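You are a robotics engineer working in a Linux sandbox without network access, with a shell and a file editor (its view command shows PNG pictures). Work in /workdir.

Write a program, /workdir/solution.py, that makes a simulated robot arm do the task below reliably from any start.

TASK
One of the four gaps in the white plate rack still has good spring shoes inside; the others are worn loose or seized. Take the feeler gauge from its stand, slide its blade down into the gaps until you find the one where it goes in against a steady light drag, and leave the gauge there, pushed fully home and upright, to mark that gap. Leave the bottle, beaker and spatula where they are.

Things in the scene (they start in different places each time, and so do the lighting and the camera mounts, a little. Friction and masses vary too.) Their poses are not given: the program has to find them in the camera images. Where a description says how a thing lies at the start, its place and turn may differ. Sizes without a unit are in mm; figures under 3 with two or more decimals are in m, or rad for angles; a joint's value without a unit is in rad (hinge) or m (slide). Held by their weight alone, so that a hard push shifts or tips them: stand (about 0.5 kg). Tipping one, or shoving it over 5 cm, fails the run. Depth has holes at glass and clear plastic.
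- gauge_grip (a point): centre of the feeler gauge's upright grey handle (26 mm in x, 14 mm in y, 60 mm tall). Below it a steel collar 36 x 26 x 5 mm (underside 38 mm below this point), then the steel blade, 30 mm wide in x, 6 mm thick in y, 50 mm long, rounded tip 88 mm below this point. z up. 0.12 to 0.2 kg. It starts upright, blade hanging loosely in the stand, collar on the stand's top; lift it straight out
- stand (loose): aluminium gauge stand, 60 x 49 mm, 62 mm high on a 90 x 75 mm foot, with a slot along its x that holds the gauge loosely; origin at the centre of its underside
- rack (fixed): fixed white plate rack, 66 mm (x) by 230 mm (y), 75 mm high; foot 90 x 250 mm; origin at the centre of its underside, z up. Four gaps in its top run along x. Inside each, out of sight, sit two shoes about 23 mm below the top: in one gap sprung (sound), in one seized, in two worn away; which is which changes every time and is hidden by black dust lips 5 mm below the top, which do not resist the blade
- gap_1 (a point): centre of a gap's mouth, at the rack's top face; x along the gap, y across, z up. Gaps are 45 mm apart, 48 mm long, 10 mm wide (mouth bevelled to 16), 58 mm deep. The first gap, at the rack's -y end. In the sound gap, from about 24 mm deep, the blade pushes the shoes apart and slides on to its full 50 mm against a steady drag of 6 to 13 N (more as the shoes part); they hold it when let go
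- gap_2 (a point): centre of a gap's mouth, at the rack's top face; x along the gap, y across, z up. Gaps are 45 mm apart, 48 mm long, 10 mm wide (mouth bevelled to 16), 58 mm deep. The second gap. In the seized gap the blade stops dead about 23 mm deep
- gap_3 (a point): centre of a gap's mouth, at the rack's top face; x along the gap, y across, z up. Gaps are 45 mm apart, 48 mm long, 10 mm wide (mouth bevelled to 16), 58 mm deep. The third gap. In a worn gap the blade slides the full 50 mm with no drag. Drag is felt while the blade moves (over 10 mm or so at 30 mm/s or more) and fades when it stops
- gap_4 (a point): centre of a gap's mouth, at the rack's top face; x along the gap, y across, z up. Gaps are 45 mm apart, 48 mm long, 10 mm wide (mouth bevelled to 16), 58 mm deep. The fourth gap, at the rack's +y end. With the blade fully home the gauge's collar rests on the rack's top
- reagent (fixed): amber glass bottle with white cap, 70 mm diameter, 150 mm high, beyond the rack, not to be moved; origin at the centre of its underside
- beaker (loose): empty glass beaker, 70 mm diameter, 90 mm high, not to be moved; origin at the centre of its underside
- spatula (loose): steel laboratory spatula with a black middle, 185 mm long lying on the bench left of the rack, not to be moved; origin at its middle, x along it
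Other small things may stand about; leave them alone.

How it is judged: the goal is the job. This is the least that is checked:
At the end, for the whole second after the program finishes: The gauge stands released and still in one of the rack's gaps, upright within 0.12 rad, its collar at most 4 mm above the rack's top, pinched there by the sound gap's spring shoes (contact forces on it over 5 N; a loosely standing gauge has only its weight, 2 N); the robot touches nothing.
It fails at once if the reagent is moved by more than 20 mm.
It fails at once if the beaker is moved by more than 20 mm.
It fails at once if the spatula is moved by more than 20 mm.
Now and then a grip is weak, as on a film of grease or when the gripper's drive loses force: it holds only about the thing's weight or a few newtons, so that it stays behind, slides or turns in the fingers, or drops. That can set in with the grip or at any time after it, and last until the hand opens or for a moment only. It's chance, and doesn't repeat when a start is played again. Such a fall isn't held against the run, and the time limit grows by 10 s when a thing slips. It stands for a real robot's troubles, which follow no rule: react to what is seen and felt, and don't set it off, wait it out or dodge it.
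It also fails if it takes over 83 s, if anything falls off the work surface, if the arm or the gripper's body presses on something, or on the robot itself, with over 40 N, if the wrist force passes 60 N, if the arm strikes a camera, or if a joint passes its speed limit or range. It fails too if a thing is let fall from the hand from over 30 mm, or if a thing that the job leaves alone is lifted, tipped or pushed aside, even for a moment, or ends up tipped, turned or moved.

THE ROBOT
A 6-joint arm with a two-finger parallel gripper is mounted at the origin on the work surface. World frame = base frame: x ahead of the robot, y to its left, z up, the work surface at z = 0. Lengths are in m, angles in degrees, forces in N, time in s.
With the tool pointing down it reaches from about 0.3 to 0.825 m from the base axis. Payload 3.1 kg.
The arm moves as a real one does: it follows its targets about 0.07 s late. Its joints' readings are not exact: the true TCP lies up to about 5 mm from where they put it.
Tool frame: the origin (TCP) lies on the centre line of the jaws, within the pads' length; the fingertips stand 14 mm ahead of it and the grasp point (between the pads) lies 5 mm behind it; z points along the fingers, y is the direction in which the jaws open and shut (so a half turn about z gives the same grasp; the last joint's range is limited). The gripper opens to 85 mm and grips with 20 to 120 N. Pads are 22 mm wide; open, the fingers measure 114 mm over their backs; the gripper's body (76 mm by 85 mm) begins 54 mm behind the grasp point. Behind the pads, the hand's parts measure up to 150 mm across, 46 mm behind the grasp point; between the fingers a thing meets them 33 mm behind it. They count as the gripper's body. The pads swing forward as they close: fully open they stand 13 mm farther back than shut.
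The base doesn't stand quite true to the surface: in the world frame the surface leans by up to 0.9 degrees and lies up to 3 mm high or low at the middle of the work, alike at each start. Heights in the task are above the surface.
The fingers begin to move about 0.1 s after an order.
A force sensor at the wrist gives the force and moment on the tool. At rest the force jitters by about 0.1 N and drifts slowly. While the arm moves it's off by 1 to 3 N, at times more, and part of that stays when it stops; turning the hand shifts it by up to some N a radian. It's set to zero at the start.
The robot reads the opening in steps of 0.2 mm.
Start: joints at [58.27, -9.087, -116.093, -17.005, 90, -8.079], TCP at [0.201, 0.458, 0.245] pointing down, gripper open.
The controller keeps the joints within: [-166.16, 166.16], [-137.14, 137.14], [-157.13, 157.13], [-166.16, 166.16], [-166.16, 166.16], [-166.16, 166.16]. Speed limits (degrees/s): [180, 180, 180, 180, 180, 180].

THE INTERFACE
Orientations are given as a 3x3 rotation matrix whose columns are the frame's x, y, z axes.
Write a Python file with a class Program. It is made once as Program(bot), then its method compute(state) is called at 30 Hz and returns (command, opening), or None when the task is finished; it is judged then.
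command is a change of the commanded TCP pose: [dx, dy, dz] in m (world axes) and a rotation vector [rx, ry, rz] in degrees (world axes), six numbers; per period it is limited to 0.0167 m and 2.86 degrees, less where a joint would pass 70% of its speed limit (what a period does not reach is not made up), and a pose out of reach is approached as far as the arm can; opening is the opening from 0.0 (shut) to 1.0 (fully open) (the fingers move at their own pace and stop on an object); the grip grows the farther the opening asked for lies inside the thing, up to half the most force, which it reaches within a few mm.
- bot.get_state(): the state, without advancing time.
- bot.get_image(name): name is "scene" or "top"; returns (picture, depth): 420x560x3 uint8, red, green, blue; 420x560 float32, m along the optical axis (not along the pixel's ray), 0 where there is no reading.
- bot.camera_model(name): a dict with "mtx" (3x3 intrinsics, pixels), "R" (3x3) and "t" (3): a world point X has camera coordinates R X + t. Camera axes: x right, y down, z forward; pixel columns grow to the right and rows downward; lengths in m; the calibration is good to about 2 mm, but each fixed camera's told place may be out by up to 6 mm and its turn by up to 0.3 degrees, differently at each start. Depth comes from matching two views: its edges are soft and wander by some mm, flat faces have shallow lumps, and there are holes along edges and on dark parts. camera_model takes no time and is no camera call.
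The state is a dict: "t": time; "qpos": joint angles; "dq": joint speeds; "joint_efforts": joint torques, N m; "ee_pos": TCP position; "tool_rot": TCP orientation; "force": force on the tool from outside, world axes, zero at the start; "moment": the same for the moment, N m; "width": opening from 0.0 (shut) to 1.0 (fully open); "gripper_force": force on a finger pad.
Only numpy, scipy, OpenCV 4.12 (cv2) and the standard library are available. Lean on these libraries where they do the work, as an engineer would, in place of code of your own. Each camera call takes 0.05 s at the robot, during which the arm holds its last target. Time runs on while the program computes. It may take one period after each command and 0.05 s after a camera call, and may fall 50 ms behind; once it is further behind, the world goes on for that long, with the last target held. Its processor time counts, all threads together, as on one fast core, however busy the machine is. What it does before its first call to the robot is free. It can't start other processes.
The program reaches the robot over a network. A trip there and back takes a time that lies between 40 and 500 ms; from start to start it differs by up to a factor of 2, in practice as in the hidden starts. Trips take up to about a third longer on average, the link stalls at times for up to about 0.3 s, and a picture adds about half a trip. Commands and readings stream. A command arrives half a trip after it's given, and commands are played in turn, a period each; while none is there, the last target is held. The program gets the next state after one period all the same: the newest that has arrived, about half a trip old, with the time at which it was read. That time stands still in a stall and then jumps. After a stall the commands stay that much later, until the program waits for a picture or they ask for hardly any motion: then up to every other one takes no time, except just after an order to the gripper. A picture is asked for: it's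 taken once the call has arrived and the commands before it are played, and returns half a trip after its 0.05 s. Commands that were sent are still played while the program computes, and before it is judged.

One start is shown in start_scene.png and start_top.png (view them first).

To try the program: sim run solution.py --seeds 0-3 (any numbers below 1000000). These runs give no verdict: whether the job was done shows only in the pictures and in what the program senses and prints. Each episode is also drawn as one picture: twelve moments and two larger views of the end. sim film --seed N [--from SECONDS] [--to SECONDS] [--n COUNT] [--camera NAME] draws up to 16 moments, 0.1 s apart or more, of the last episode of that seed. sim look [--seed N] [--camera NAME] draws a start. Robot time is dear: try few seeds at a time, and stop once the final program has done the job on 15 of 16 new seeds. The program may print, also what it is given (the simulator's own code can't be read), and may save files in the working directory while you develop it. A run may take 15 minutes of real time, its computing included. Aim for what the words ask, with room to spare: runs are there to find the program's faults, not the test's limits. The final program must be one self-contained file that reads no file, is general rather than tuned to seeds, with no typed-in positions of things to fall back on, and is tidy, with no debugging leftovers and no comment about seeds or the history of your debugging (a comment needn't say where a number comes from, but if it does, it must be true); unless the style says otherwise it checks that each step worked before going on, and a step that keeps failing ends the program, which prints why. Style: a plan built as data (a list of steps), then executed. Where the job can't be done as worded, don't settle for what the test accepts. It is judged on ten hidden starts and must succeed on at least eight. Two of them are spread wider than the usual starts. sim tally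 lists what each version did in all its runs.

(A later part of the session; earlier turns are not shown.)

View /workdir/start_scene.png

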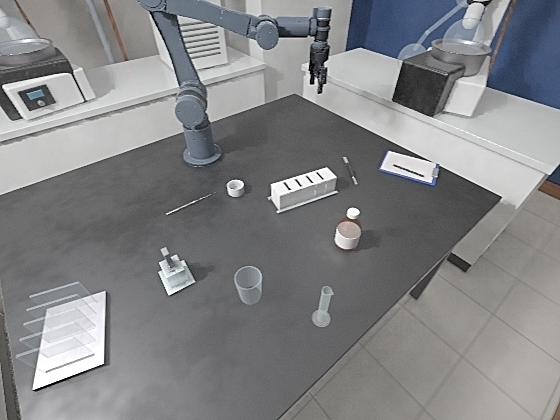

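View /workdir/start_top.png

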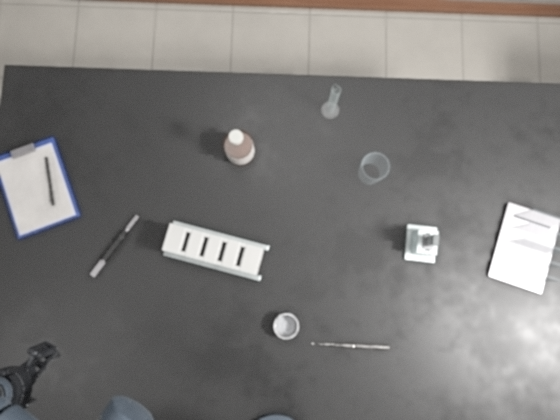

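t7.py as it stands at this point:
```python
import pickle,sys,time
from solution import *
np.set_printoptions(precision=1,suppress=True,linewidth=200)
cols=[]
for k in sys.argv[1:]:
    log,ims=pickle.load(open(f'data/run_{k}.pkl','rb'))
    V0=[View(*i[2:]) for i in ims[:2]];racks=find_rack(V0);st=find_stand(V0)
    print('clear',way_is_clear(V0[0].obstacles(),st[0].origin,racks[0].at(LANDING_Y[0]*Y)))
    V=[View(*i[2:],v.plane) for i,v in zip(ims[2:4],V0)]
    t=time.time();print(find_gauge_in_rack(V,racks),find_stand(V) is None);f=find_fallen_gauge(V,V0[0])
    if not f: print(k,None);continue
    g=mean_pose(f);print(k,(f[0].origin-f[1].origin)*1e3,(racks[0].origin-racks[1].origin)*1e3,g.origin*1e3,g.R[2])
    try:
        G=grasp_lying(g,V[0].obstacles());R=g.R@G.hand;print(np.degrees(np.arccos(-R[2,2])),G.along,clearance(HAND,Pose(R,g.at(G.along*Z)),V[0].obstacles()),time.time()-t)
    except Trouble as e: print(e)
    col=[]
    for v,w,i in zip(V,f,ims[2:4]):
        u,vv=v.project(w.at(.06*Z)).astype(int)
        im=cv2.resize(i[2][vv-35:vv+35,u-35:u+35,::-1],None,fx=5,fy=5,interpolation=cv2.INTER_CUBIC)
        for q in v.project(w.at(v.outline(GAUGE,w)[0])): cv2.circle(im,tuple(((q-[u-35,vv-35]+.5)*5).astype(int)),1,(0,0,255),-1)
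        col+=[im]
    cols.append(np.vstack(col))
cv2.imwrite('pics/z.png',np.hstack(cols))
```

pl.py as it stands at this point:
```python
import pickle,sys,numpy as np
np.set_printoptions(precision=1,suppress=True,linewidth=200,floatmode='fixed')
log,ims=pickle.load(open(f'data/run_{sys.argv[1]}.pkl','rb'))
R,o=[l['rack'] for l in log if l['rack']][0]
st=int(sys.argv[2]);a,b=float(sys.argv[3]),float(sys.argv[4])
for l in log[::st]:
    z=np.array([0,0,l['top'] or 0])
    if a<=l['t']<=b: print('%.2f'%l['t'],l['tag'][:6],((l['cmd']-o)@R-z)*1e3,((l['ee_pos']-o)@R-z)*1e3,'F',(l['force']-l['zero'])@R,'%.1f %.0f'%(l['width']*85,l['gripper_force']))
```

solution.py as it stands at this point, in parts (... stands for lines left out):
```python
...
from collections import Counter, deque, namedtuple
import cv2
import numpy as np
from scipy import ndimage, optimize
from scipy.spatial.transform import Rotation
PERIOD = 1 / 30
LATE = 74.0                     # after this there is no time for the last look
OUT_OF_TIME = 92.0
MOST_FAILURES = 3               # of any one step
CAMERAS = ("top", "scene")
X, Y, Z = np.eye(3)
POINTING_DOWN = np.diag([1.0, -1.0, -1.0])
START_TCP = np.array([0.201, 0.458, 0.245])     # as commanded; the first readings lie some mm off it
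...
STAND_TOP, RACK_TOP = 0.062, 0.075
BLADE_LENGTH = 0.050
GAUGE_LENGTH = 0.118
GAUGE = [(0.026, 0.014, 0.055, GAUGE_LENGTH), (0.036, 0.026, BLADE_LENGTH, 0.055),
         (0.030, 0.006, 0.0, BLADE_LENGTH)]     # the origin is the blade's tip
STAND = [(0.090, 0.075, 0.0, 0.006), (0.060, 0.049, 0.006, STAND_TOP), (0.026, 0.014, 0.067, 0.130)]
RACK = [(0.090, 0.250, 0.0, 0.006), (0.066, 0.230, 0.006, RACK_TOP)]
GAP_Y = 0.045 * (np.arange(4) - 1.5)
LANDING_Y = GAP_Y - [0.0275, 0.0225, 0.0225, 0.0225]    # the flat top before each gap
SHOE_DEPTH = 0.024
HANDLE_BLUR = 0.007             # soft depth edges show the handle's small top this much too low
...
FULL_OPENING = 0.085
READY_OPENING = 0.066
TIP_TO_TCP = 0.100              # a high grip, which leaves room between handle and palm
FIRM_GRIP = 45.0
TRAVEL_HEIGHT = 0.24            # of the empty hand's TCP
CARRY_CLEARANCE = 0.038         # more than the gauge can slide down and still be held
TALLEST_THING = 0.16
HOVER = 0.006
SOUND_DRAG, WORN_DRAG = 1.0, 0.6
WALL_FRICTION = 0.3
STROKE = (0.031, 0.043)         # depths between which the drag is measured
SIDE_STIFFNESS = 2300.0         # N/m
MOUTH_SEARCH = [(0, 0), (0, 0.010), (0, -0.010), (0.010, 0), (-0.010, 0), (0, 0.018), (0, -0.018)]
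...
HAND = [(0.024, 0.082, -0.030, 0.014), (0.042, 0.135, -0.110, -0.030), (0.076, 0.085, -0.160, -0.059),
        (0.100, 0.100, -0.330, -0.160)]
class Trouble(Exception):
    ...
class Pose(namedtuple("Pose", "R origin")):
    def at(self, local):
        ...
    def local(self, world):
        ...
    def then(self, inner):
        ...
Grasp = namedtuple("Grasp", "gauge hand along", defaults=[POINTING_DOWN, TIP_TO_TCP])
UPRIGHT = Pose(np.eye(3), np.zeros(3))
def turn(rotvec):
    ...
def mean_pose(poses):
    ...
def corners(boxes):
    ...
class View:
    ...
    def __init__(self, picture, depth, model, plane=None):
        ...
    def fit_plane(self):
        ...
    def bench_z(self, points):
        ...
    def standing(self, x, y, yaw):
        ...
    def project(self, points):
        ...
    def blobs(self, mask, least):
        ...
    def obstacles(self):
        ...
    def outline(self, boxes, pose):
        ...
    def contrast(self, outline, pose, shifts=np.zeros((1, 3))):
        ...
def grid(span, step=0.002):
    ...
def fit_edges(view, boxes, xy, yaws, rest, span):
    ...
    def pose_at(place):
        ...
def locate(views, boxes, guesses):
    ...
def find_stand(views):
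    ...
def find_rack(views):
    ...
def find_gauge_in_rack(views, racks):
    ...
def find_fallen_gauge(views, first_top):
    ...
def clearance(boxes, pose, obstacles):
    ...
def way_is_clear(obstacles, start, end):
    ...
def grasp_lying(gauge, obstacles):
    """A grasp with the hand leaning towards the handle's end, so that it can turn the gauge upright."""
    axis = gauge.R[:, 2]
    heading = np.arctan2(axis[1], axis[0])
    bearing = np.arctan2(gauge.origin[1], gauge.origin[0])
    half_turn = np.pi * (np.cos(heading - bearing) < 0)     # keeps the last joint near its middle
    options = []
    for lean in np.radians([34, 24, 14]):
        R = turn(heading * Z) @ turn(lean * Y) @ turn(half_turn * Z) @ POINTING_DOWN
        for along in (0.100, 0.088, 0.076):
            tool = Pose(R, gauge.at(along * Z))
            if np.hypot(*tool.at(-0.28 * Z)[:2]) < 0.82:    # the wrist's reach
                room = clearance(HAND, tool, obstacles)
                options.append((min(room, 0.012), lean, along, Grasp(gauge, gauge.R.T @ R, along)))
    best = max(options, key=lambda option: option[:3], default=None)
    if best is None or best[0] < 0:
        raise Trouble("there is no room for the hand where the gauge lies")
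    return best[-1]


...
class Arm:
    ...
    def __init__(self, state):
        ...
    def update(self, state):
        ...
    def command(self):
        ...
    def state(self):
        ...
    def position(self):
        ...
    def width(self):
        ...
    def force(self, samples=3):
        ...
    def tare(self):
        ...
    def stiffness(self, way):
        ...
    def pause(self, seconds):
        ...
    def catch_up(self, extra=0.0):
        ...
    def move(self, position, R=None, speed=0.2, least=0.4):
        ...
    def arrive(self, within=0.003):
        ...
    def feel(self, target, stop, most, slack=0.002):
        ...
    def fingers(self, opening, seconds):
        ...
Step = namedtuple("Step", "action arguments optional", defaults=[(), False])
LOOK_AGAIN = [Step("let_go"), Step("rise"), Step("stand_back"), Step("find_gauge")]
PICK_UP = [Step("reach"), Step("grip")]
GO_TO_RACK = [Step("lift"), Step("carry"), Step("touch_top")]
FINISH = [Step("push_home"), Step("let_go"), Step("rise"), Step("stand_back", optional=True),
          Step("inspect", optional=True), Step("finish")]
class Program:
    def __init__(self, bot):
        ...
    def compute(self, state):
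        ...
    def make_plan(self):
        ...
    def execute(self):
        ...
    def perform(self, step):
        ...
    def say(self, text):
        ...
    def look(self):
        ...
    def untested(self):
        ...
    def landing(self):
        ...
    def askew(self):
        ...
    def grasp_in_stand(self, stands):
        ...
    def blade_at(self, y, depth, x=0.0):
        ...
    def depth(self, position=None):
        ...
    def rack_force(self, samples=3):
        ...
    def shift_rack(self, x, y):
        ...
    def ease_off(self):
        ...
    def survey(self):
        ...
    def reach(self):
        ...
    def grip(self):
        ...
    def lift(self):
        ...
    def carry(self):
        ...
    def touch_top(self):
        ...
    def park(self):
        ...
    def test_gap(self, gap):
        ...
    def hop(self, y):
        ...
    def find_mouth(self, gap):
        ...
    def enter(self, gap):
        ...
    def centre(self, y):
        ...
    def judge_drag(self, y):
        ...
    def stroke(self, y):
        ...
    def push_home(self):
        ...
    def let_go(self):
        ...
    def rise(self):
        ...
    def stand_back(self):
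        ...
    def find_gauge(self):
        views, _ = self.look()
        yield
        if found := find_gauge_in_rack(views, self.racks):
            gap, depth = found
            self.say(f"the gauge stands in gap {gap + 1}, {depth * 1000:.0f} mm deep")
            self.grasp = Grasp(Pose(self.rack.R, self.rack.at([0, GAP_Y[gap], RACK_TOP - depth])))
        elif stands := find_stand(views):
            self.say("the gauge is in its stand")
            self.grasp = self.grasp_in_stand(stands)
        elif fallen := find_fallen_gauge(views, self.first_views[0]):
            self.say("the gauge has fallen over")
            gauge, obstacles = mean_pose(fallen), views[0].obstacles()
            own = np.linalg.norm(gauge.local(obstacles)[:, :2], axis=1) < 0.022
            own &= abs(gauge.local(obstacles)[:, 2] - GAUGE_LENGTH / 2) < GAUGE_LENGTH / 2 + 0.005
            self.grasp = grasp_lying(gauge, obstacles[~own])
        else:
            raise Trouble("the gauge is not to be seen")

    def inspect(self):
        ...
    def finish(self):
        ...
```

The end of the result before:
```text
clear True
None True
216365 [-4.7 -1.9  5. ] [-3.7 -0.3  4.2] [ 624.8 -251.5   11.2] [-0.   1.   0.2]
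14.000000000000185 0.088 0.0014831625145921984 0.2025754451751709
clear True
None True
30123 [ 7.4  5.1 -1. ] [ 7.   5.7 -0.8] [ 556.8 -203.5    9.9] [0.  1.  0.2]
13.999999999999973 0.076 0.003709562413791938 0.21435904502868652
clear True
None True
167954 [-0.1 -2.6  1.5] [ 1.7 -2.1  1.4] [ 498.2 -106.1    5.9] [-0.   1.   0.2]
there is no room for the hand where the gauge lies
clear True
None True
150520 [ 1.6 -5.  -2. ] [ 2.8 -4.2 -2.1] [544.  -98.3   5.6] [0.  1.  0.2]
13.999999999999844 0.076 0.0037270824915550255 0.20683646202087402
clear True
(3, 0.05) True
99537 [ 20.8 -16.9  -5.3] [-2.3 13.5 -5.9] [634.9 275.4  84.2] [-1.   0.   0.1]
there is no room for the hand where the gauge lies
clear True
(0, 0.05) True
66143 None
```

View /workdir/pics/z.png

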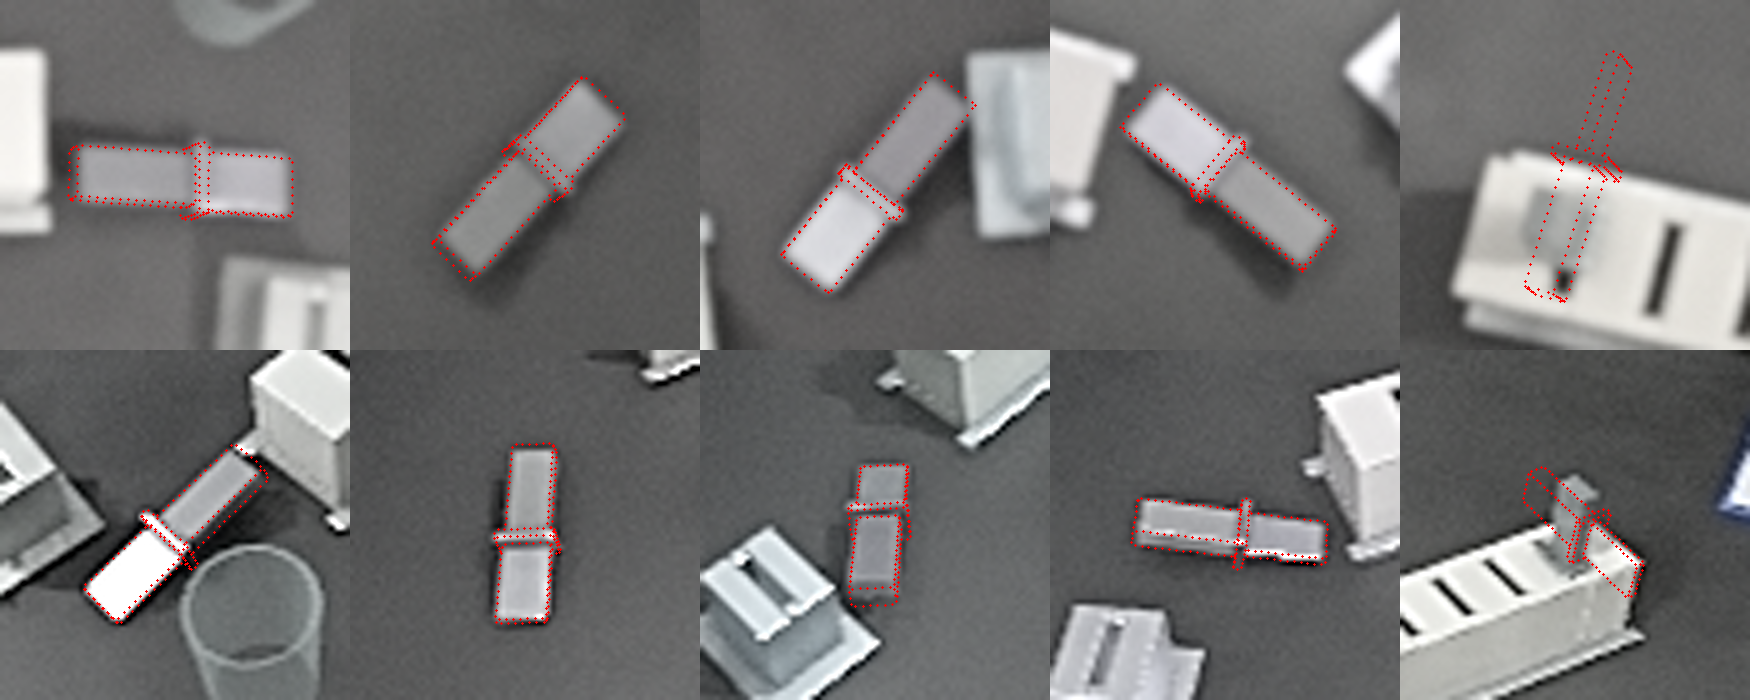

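```bash
cd /workdir; python3 - <<'E'
s=open('solution.py').read()
i=s.index('            gauge, obstacles = mean_pose(fallen)');j=s.index('        else:\n            raise Trouble("the gauge is not to be seen")')
s=s[:i]+'            self.grasp = grasp_lying(mean_pose(fallen), views[0].obstacles())\n'+s[j:]
s=s.replace('''    axis = gauge.R[:, 2]
    heading''','''    own = np.all(abs(gauge.local(obstacles) - GAUGE_LENGTH / 2 * Z) < [0.026, 0.034, 0.067], axis=1)
    obstacles = obstacles[~own]
    axis = gauge.R[:, 2]
    heading''')
open('solution.py','w').write(s)
E
python3 t7.py 216365 30123 167954 150520;  cat solution.py dev_tail.py inj1.py > dev1.py; sim run dev1.py --seeds 21,23
```

```text
clear True
None True
216365 [-4.7 -1.9  5. ] [-3.7 -0.3  4.2] [ 624.8 -251.5   11.2] [-0.   1.   0.2]
14.000000000000185 0.088 0.0014831625145921984 0.18358802795410156
clear True
None True
30123 [ 7.4  5.1 -1. ] [ 7.   5.7 -0.8] [ 556.8 -203.5    9.9] [0.  1.  0.2]
34.00000000000001 0.1 -0.011649898275425678 0.19246602058410645
clear True
None True
167954 [-0.1 -2.6  1.5] [ 1.7 -2.1  1.4] [ 498.2 -106.1    5.9] [-0.   1.   0.2]
there is no room for the hand where the gauge lies
clear True
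None True
150520 [ 1.6 -5.  -2. ] [ 2.8 -4.2 -2.1] [544.  -98.3   5.6] [0.  1.  0.2]
33.99999999999995 0.1 -0.008834616849212888 0.18546128273010254
seed 21: stopped at 83.00 s: out of time (83.0 s, 0.41 s of it while the program computed)
  peaks (forces smoothed over 0.04 s; joint_speed as a share of its limit): {'wrist_N': 15.81, 'joint_speed': 0.67}
  printed:
    [ 10.8 s] carry: the gauge has left the fingers
    [ 15.6 s] the gauge has fallen over
    [ 46.4 s] the gauge stands in gap 1, 50 mm deep
    [ 67.8 s] drag 0.1 N, side force 0.3 N
    [ 67.8 s] gap 1 is worn
    [ 75.1 s] drag -0.2 N, side force 0.2 N
    [ 75.1 s] gap 2 is worn
    [ 82.4 s] drag 3.4 N, side force 0.7 N
    [ 82.4 s] gap 3 is sound
seed 23: ran (76.94 s, 0.4 s of it while the program computed)
  peaks (forces smoothed over 0.04 s; joint_speed as a share of its limit): {'wrist_N': 25.89, 'joint_speed': 0.39}
  printed:
    [ 10.5 s] touch_top: the gauge has left the fingers
    [ 14.4 s] the gauge has fallen over
    [ 42.0 s] the gauge stands in gap 1, 50 mm deep
    [ 60.5 s] drag 0.1 N, side force 0.2 N
    [ 60.5 s] gap 1 is worn
    [ 65.1 s] gap 2 is seized
    [ 71.2 s] drag 3.4 N, side force 1.0 N
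    [ 71.2 s] gap 3 is sound
    [ 73.0 s] home, 49.9 mm deep
    [ 75.3 s] no time to stand_back
    [ 75.3 s] no time to inspect
    [ 75.3 s] done: the gauge marks gap 3
    key 150520 lag 0.40 shift [0.  3.7 0. ] top 2.1 | survey 0.0, reach 0.7, grip 5.6, lift 7.3, carry 8.4, touch_top 9.7, let_go 11.0, stand_back 12.3, find_gauge 13.5, reach 14.4, grip 20.6, lift 22.2, carry 24.1, touch_top 26.7, park 30.2, hop 30.2, let_go 37.0, stand_back 38.6, find_gauge 41.0, reach 42.0, grip 44.8, lift 46.4, carry 47.5, touch_top 48.5, hop 52.4, enter 53.4, centre 54.6, judge_drag 59.2, hop 61.3, enter 62.7, hop 65.9, enter 67.3, judge_drag 69.9, push_home 71.2, let_go 73.7
seed 21 drawn, picture: /workdir/pics/film_26_21.png
seed 23 drawn, picture: /workdir/pics/film_26_23.png
2 run
```

View /workdir/pics/film_26_21.png

```bash
cd /workdir; python3 pl.py 30123 15 15 68;  python3 pl.py 150520 10 29 38; python3 - <<'E'
import pickle,numpy as np
for k in (30123,150520):
    log,_=pickle.load(open(f'/workdir/data/run_{k}.pkl','rb'));q=np.array([l['qpos'] for l in log]);print(q.min(0).round(),q.max(0).round())
E
```

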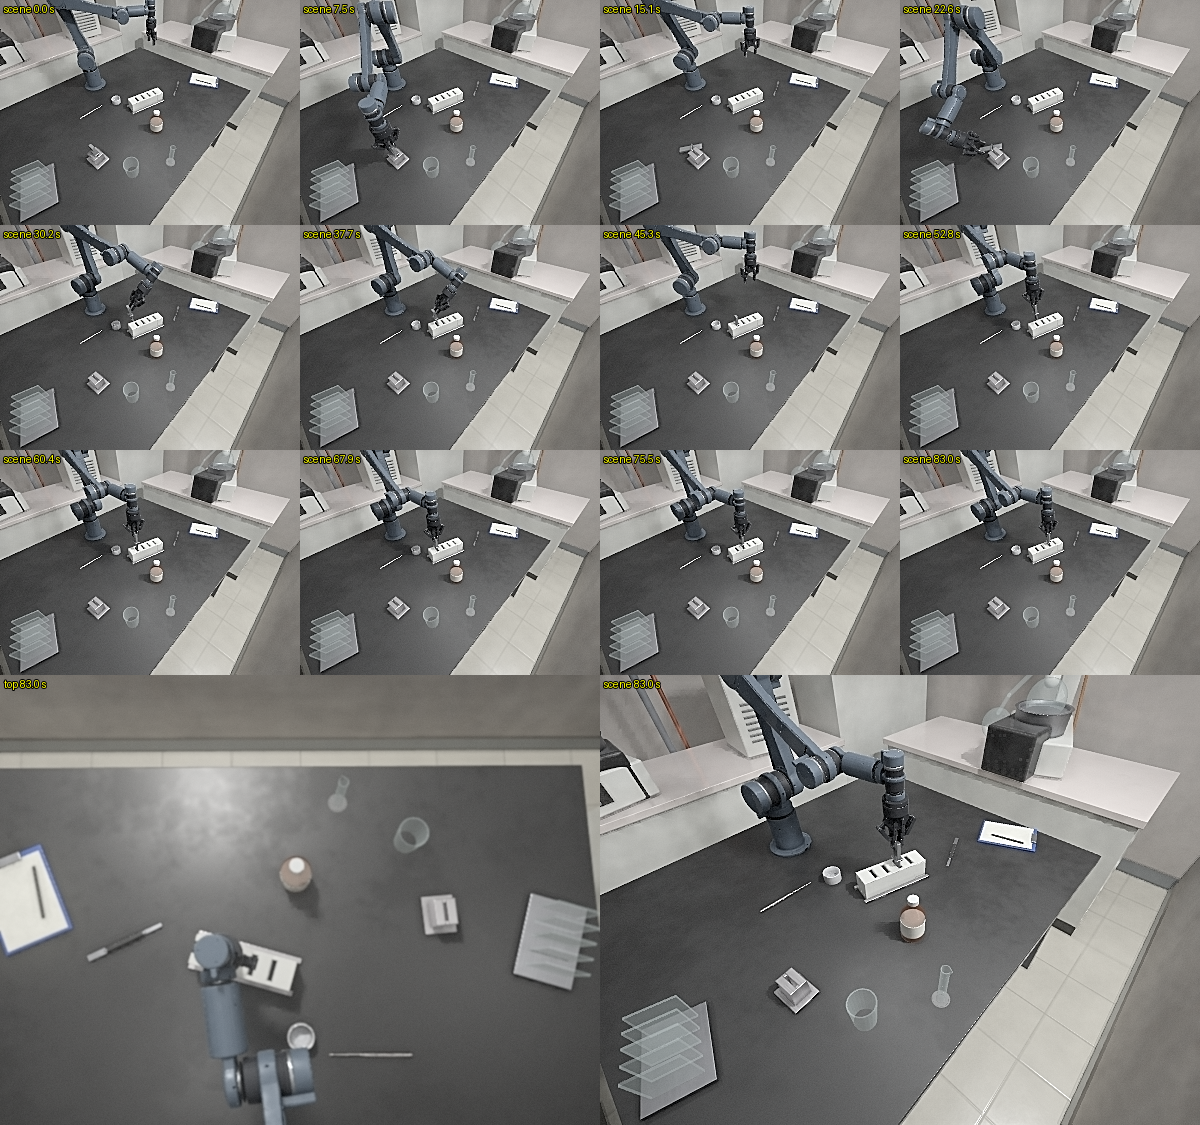

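```text
15.99 reach [-171.8  124.0  237.0] [-184.0  145.4  239.0] F [-0.2 -0.8 -0.1] 66.1 0
16.49 reach [-105.5    3.3  227.9] [-172.3  128.4  239.6] F [-0.7 -1.3 -0.7] 49.9 0
17.02 reach [  -4.8 -180.1  214.0] [-103.3    2.7  231.3] F [-0.4 -0.9  0.5] 49.9 0
17.49 reach [  91.9 -356.1  200.6] [ -11.0 -173.5  213.7] F [ 2.9  0.9 -0.9] 49.9 0
18.00 reach [ 147.7 -457.6  192.9] [  87.1 -358.5  201.0] F [ 2.4 -0.5 -0.2] 49.9 0
18.52 reach [ 152.8 -467.0  168.9] [ 143.9 -465.1  192.2] F [-0.3 -0.2  1.3] 49.9 0
18.99 reach [ 152.0 -466.5   83.3] [ 152.4 -471.0  174.6] F [1.0 0.5 0.6] 49.9 0
19.52 reach [ 151.9 -466.4   64.6] [ 151.7 -469.8   84.6] F [-0.2  1.2 -1.0] 49.9 0
20.02 reach [ 151.8 -466.4   58.6] [ 151.7 -466.9   65.2] F [ 0.2 -0.3  0.4] 49.9 0
20.52 reach [ 151.8 -466.3   50.9] [ 151.4 -466.5   57.4] F [ 0.1 -0.2  0.1] 49.9 0
21.02 reach [ 151.7 -466.3   42.8] [ 151.4 -466.4   50.1] F [-0.2  0.5  0.6] 49.9 0
21.52 reach [ 151.7 -466.2   34.6] [ 151.4 -466.3   42.1] F [-0.4 -0.2  0.4] 49.9 0
22.02 reach [ 151.6 -466.2   26.5] [ 151.3 -466.3   33.8] F [-0.2  0.1  0.3] 49.9 0
22.51 reach [ 151.6 -466.2   22.6] [ 151.2 -466.2   26.1] F [ 0.0 -0.5  0.2] 49.9 0
23.00 grip [ 151.6 -466.2   22.6] [ 151.1 -466.2   22.8] F [-0.2 -0.2  0.2] 49.9 0
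23.52 grip [ 151.6 -466.2   22.6] [ 151.1 -466.2   22.8] F [-0.1 -0.1  0.3] 36.8 0
24.00 grip [ 151.6 -466.2   22.6] [ 151.2 -466.3   22.9] F [-0.4 -0.5  1.1] 23.2 59
24.48 lift [ 151.6 -466.2   31.6] [ 151.2 -466.3   22.9] F [-0.4 -0.5  0.9] 23.2 59
25.01 lift [ 151.6 -466.2  118.8] [ 148.9 -464.7   28.9] F [ 0.2 -0.3 -2.3] 23.2 59
25.52 lift [ 151.6 -466.2  229.5] [ 148.7 -464.5  121.0] F [ 1.5 -0.4 -1.1] 23.2 59
25.98 lift [ 151.6 -466.2  270.0] [ 149.4 -465.0  222.6] F [-0.8  0.7 -0.3] 23.2 59
26.49 carry [ 147.8 -457.1  270.0] [ 150.6 -465.9  269.0] F [-0.1 -0.3 -1.8] 23.2 59
27.00 carry [ 110.2 -364.8  270.0] [ 145.7 -452.8  272.8] F [-0.6 -1.1 -1.7] 23.2 59
27.52 carry [  52.4 -223.2  270.0] [ 106.0 -343.6  274.6] F [ 0.2  1.3 -1.8] 23.2 59
27.99 carry [   8.3 -115.2  270.0] [  51.0 -212.5  274.3] F [-0.9  1.2  0.2] 23.2 59
28.51 carry [ -0.0 -95.0 254.2] [   2.8 -105.9  271.9] F [-0.8 -0.7 -3.1] 23.2 59
29.02 carry [ -0.0 -95.0 213.0] [ -0.7 -91.9 250.1] F [ 0.4 -0.9 -3.0] 23.2 59
29.48 touch_ [ -0.0 -95.0  34.5] [ -0.2 -93.9  39.8] F [0.4 0.1 0.1] 23.2 59
30.02 touch_ [ -0.0 -95.0  28.0] [ -0.4 -95.1  33.9] F [-0.3  0.3  0.1] 23.2 59
30.48 touch_ [ -0.0 -95.0  21.7] [ -0.4 -95.1  28.5] F [ 0.2 -0.3  0.4] 23.2 59
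30.99 touch_ [ -0.0 -95.0  15.1] [ -0.4 -95.0  21.9] F [ 0.0 -0.1  0.1] 23.2 59
31.52 touch_ [ -0.0 -95.0   9.3] [ -0.4 -95.1  15.2] F [-0.1 -0.2  0.2] 23.2 59
32.01 touch_ [ -0.0 -95.0   5.4] [ -0.1 -95.8   9.4] F [-0.3 -0.2  0.3] 23.2 59
32.49 touch_ [  0.0 -95.0   1.0] [ -0.2 -95.8   5.4] F [-0.2 -0.0  0.4] 23.2 59
32.98 touch_ [ -0.0 -95.0  -3.0] [ -0.2 -95.7   1.6] F [ 0.2 -0.1  0.6] 23.2 59
33.49 touch_ [ -0.0 -95.0  -7.1] [ -0.4 -95.2  -2.5] F [-0.1 -0.1  0.2] 23.2 59
33.96 touch_ [  0.0 -95.0 -10.8] [ -0.4 -95.1  -6.3] F [-0.2  0.0  0.4] 23.2 59
34.42 touch_ [  0.0 -95.0 -14.2] [ -0.1 -95.0  -9.6] F [-0.4 -0.6  3.1] 23.2 59
35.00 touch_ [ -0.0 -95.0   1.0] [  2.6 -96.5  -0.0] F [-2.9 -1.2 15.2] 23.2 60
35.52 touch_ [ -0.0 -95.0   6.0] [ -0.0 -98.5  -0.1] F [1.4 0.6 6.1] 23.2 60
35.97 hop [ -0.0 -87.5   6.0] [ -0.8 -95.5   5.2] F [-0.1 -0.3 -0.1] 23.2 59
36.50 hop [  0.0 -71.5   6.0] [ -0.3 -85.4   7.7] F [-0.4 -0.4  0.3] 23.2 59
37.02 hop [  0.0 -67.5   5.0] [ -0.4 -69.1   6.3] F [ 0.3  0.4 -0.2] 23.2 59
37.48 hop [ -0.0 -67.5   0.2] [ -0.5 -67.6   5.6] F [ 0.1 -0.1  0.1] 23.2 59
38.02 hop [  0.0 -67.5  -3.8] [ -0.2 -67.4   0.5] F [-0.0  0.1  0.1] 23.2 59
38.45 hop [  0.0 -67.5  -8.8] [ -0.4 -67.5  -3.5] F [ 0.1 -0.7  0.3] 23.2 59
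38.98 hop [  0.0 -67.5 -13.3] [ -0.5 -67.5  -8.8] F [-0.2 -0.8  0.1] 23.2 59
39.51 hop [  0.0 -67.5 -17.8] [ -0.5 -67.5 -13.5] F [ 0.1 -1.0 -0.2] 23.2 59
39.98 hop [  0.0 -67.5 -22.2] [ -0.5 -67.5 -17.7] F [ 0.3 -1.3  0.3] 23.2 59
40.51 hop [ -0.0 -67.5 -26.0] [ -0.5 -67.4 -22.3] F [-0.1 -0.7  0.4] 23.2 59
41.02 hop [ -0.0 -67.5 -26.0] [ -0.6 -67.4 -25.8] F [ 0.2 -0.9  0.2] 23.2 59
41.52 let_go [ -0.0 -67.5 -26.0] [ -0.5 -67.7 -25.8] F [-0.1 -0.9  0.0] 23.2 59
42.02 let_go [ -0.0 -67.5 -26.0] [ -0.4 -67.6 -25.7] F [0.4 0.2 1.8] 28.5 0
42.49 let_go [  0.1 -67.6 -13.0] [ -0.3 -67.6 -25.6] F [-0.0  0.3  1.8] 66.1 0
43.02 let_go [  0.8 -68.1  70.7] [ -2.2 -69.0  -3.0] F [0.3 1.2 1.3] 66.1 0
43.50 stand_ [-20.1 -43.8  71.5] [ -0.2 -68.5  68.0] F [0.5 0.4 2.2] 66.1 0
44.00 stand_ [-77.9  23.0  72.4] [-21.1 -44.5  70.4] F [1.1 0.0 3.0] 66.1 0
44.48 stand_ [-142.6   98.0   73.4] [-75.4  21.2  75.1] F [ 1.0  0.5 -0.3] 66.1 0
45.01 stand_ [-180.8  142.3   74.0] [-142.8   99.9   76.8] F [-0.6 -0.9  3.1] 66.1 0
46.64 reach [-147.9  104.1   65.7] [-184.1  145.4   74.5] F [0.3 0.0 1.8] 66.1 0
47.19 reach [-21.6 -42.2  36.4] [-127.9   80.6   61.1] F [1.0 3.1 2.7] 66.1 0
47.67 reach [  0.4 -67.8   9.5] [-25.1 -42.0  37.3] F [-1.0  2.3  1.4] 66.1 0
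48.18 reach [  0.3 -67.8   2.3] [  3.1 -70.6  14.0] F [0.2 0.3 1.1] 66.1 0
48.70 reach [  0.1 -67.6 -23.3] [  0.4 -68.1   3.2] F [ 0.6 -0.1  0.5] 66.1 0
49.14 reach [  0.0 -67.5 -39.7] [ -0.4 -67.7 -25.8] F [-0.0 -1.5  0.3] 66.1 0
49.67 grip [  0.0 -67.5 -39.7] [ -0.4 -67.6 -39.4] F [ 0.0 -0.0  0.5] 66.1 0
50.19 grip [  0.0 -67.5 -39.7] [ -0.4 -67.5 -39.4] F [-0.0  0.1  0.4] 29.1 0
50.56 grip [  0.0 -67.5 -39.7] [ -0.4 -67.5 -39.4] F [-0.2  0.2  0.4] 19.0 0
51.18 lift [  0.0 -67.5 -36.3] [ -0.2 -67.7 -39.2] F [ 0.0 -2.3  2.5] 12.7 59
51.69 lift [  0.0 -67.5  35.4] [ -2.0 -67.9 -39.2] F [1.8 0.8 0.8] 12.7 59
52.16 lift [  0.0 -67.5  48.3] [ -2.9 -68.2  24.7] F [ 0.5  0.5 -1.2] 12.7 59
52.70 carry [  0.0 -78.9  48.3] [ -0.9 -67.6  47.5] F [-0.1 -0.4 -1.2] 12.7 59
53.13 carry [ -0.0 -95.0  48.3] [  1.3 -74.8  52.3] F [ 0.8  0.7 -0.7] 12.7 59
53.67 touch_ [  0.0 -95.0  35.8] [ -0.1 -95.4  38.6] F [-0.4  0.1  0.6] 12.7 59
54.18 touch_ [ -0.0 -95.0  29.6] [ -1.0 -95.5  36.4] F [-0.3  0.2  0.6] 12.7 59
54.69 touch_ [ -0.0 -95.0  24.1] [ -0.4 -95.4  29.8] F [-0.4  0.0  0.9] 12.7 59
55.16 touch_ [  0.0 -95.0  17.5] [ -0.4 -95.3  24.3] F [-0.6  0.1  0.7] 12.7 59
55.62 touch_ [ -0.0 -95.0  11.8] [ -0.4 -95.3  18.7] F [-0.3  0.3  0.7] 12.7 59
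56.18 touch_ [ -0.0 -95.0   6.0] [ -0.4 -95.2  12.1] F [-0.7  0.1  0.6] 12.7 59
56.64 touch_ [  0.0 -95.0   3.0] [ -0.5 -95.2   6.4] F [-0.3 -0.2  0.2] 12.7 59
57.20 touch_ [ -0.0 -95.0  -1.4] [ -0.3 -95.1   3.1] F [-0.3  0.1  0.8] 12.7 59
57.70 touch_ [  0.0 -95.0  -4.1] [  0.6 -95.0   0.3] F [-2.4 -0.1  9.5] 12.7 60
58.20 touch_ [  0.0 -95.0   5.8] [  2.0 -94.6  -0.0] F [-4.0 -0.7 17.3] 12.7 61
58.60 touch_ [  0.0 -95.0   6.0] [ -2.3 -95.4   0.2] F [-0.3  0.1  1.8] 12.7 59
59.15 hop [ -0.0 -81.1   6.0] [ -0.7 -94.8   5.9] F [-0.2  0.1  0.4] 12.7 59
59.67 hop [ -0.0 -67.5   6.0] [ -1.0 -80.3   6.3] F [-1.2  0.0  0.3] 12.7 59
60.19 enter [  0.0 -67.5   3.2] [ -0.5 -67.6   6.2] F [ 0.2 -0.0 -0.1] 12.7 59
60.70 enter [ -0.0 -67.5   0.8] [  1.5 -67.0   6.2] F [ 0.3  0.1 -0.3] 12.7 59
61.10 enter [ -0.0 -67.5  -3.6] [ -0.0 -67.4   1.8] F [ 0.0  0.0 -0.3] 12.7 59
61.65 enter [ -0.0 -67.5  -8.7] [ -0.5 -67.5  -3.3] F [ 0.5 -0.0 -0.0] 12.7 59
62.20 centre [ -0.0 -65.7 -14.0] [ -0.4 -67.6  -8.9] F [ 0.3 -0.7  0.0] 12.7 59
62.70 centre [  0.0 -61.5 -14.0] [ -0.6 -67.1 -14.8] F [ 0.3 -3.3  0.4] 12.7 59
63.19 centre [ -0.0 -71.0 -14.0] [ -1.6 -65.4 -16.6] F [  1.0 -10.0   2.0] 12.7 60
63.62 centre [  0.0 -74.6 -14.0] [ -0.2 -68.9 -14.1] F [ 0.2  0.0 -0.1] 12.7 59
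64.12 centre [  0.0 -78.1 -14.0] [ -0.7 -72.5 -13.5] F [0.3 0.8 0.3] 12.7 59
64.67 centre [ -0.0 -70.9 -14.0] [ -1.7 -74.2 -13.5] F [-0.3 10.0 -1.3] 12.7 59
65.18 centre [ -0.0 -70.1 -21.0] [ -2.9 -72.0 -15.6] F [-0.3  1.1 -0.2] 12.7 59
65.67 centre [ -0.0 -70.1 -24.8] [  0.6 -70.6 -19.6] F [0.2 0.2 0.4] 12.7 59
66.20 centre [  0.0 -70.1 -29.9] [ -0.3 -70.4 -25.1] F [0.1 0.2 0.3] 12.7 59
66.66 judge_ [ -0.0 -70.1 -43.0] [ -0.4 -70.3 -29.9] F [ 0.1  0.1 -0.1] 12.7 59
67.20 judge_ [ -0.0 -70.1 -28.9] [ -0.5 -70.2 -42.8] F [ 0.4 -0.1  0.1] 12.7 59
67.67 judge_ [ -0.0 -70.1 -28.0] [ -0.8 -70.9 -29.5] F [ 0.6 -0.2  0.2] 12.7 59
29.05 touch_ [  0.0 -95.0  -4.2] [ -0.0 -94.9   1.4] F [-1.2  0.3  3.8] 24.6 59
29.38 touch_ [  0.0 -95.0  -3.8] [  2.8 -94.9  -0.1] F [-4.1  0.1 17.1] 24.6 60
29.73 touch_ [ -0.0 -95.0   6.0] [  3.1 -94.9  -0.1] F [-3.9 -0.0 17.6] 24.6 60
30.06 touch_ [ -0.0 -95.0   6.0] [ -2.6 -95.7   0.3] F [-0.8  0.3  0.1] 24.6 59
30.38 hop [ -0.0 -85.3   6.0] [ -0.8 -95.2   5.1] F [-0.5  0.2  0.4] 24.6 59
30.69 hop [ -0.0 -71.4   6.0] [  0.5 -87.9  10.1] F [-0.4 -0.3  0.5] 24.6 59
31.05 hop [  0.0 -67.5   6.0] [ -0.4 -72.7   6.8] F [-1.0  0.2  0.1] 24.6 59
31.35 hop [  0.0 -67.5   0.5] [ -0.5 -67.2   6.3] F [ 0.3  0.0 -0.1] 24.6 59
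31.73 hop [  0.0 -67.5  -2.8] [  1.1 -66.8   3.8] F [ 0.7  0.0 -0.2] 24.6 59
32.04 hop [ -0.0 -67.5  -7.4] [  0.2 -66.7  -0.8] F [0.2 1.5 2.5] 24.6 59
32.37 hop [  0.0 -67.5  -8.2] [ -2.0 -62.9  -6.9] F [-0.4  1.9  0.3] 24.6 59
32.69 hop [  0.0 -67.5   2.5] [ -1.0 -64.2  -7.7] F [-0.7  7.5  1.5] 24.6 60
33.03 hop [ -0.0 -65.5   6.0] [ -3.4 -64.8  -7.1] F [ 0.9 11.5 -1.7] 24.6 60
33.39 hop [  0.0 -63.5   6.0] [ -1.9 -67.7   1.9] F [-0.3  0.5 -0.3] 24.6 59
33.73 hop [ -0.0 -63.5   4.9] [  0.3 -67.1   5.6] F [-0.3  0.1 -0.3] 24.6 59
34.05 hop [  0.0 -63.5  -0.5] [ -0.5 -64.1   6.1] F [ 0.3 -0.6 -0.1] 24.6 59
34.35 hop [  0.0 -63.5  -0.5] [  1.8 -62.6   6.5] F [ 0.3 -0.4  0.6] 24.6 59
34.71 hop [ -0.0 -63.5  -5.8] [ -0.0 -63.4   0.8] F [-0.2 -0.4 -0.0] 24.6 59
35.04 hop [  0.0 -63.5 -10.0] [ -0.2 -63.1  -4.8] F [0.3 0.8 0.6] 24.6 59
35.38 hop [ -0.0 -63.5 -14.8] [ -0.8 -62.7  -9.8] F [-0.2  0.7 -0.3] 24.6 59
35.69 hop [ -0.0 -63.5 -19.4] [ -0.7 -62.7 -13.7] F [ 0.1  0.3 -0.2] 24.6 59
36.04 hop [ -0.0 -63.5 -23.9] [ -0.6 -62.8 -18.5] F [-0.1  0.8 -0.2] 24.6 59
36.39 hop [ -0.0 -63.5 -26.0] [ -0.7 -62.8 -23.1] F [0.1 0.2 0.1] 24.6 59
36.69 hop [ -0.0 -63.5 -26.0] [ -0.7 -62.8 -25.8] F [ 0.1  0.9 -0.2] 24.6 59
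37.04 let_go [ -0.0 -63.5 -26.0] [ -0.7 -62.8 -25.8] F [ 0.2  0.6 -0.3] 24.6 59
37.24 let_go [ -0.0 -63.5 -26.0] [ -0.7 -62.8 -25.8] F [ 0.1  1.2 -0.2] 24.6 59
37.69 let_go [ -0.0 -63.5 -26.0] [  0.2 -65.8 -25.6] F [-0.3 -0.3  1.9] 33.3 0
38.00 let_go [  0.2 -63.8   2.0] [  0.8 -68.9 -25.7] F [ 0.4 -0.1  1.2] 66.1 0
[ -57.  -40. -145.  -39.   51. -116.] [ 58.  31. -88.  17. 121.  51.]
[ -32.  -31. -134.  -50.   32.   -8.] [ 58.  26. -84.  28. 103. 138.]
```

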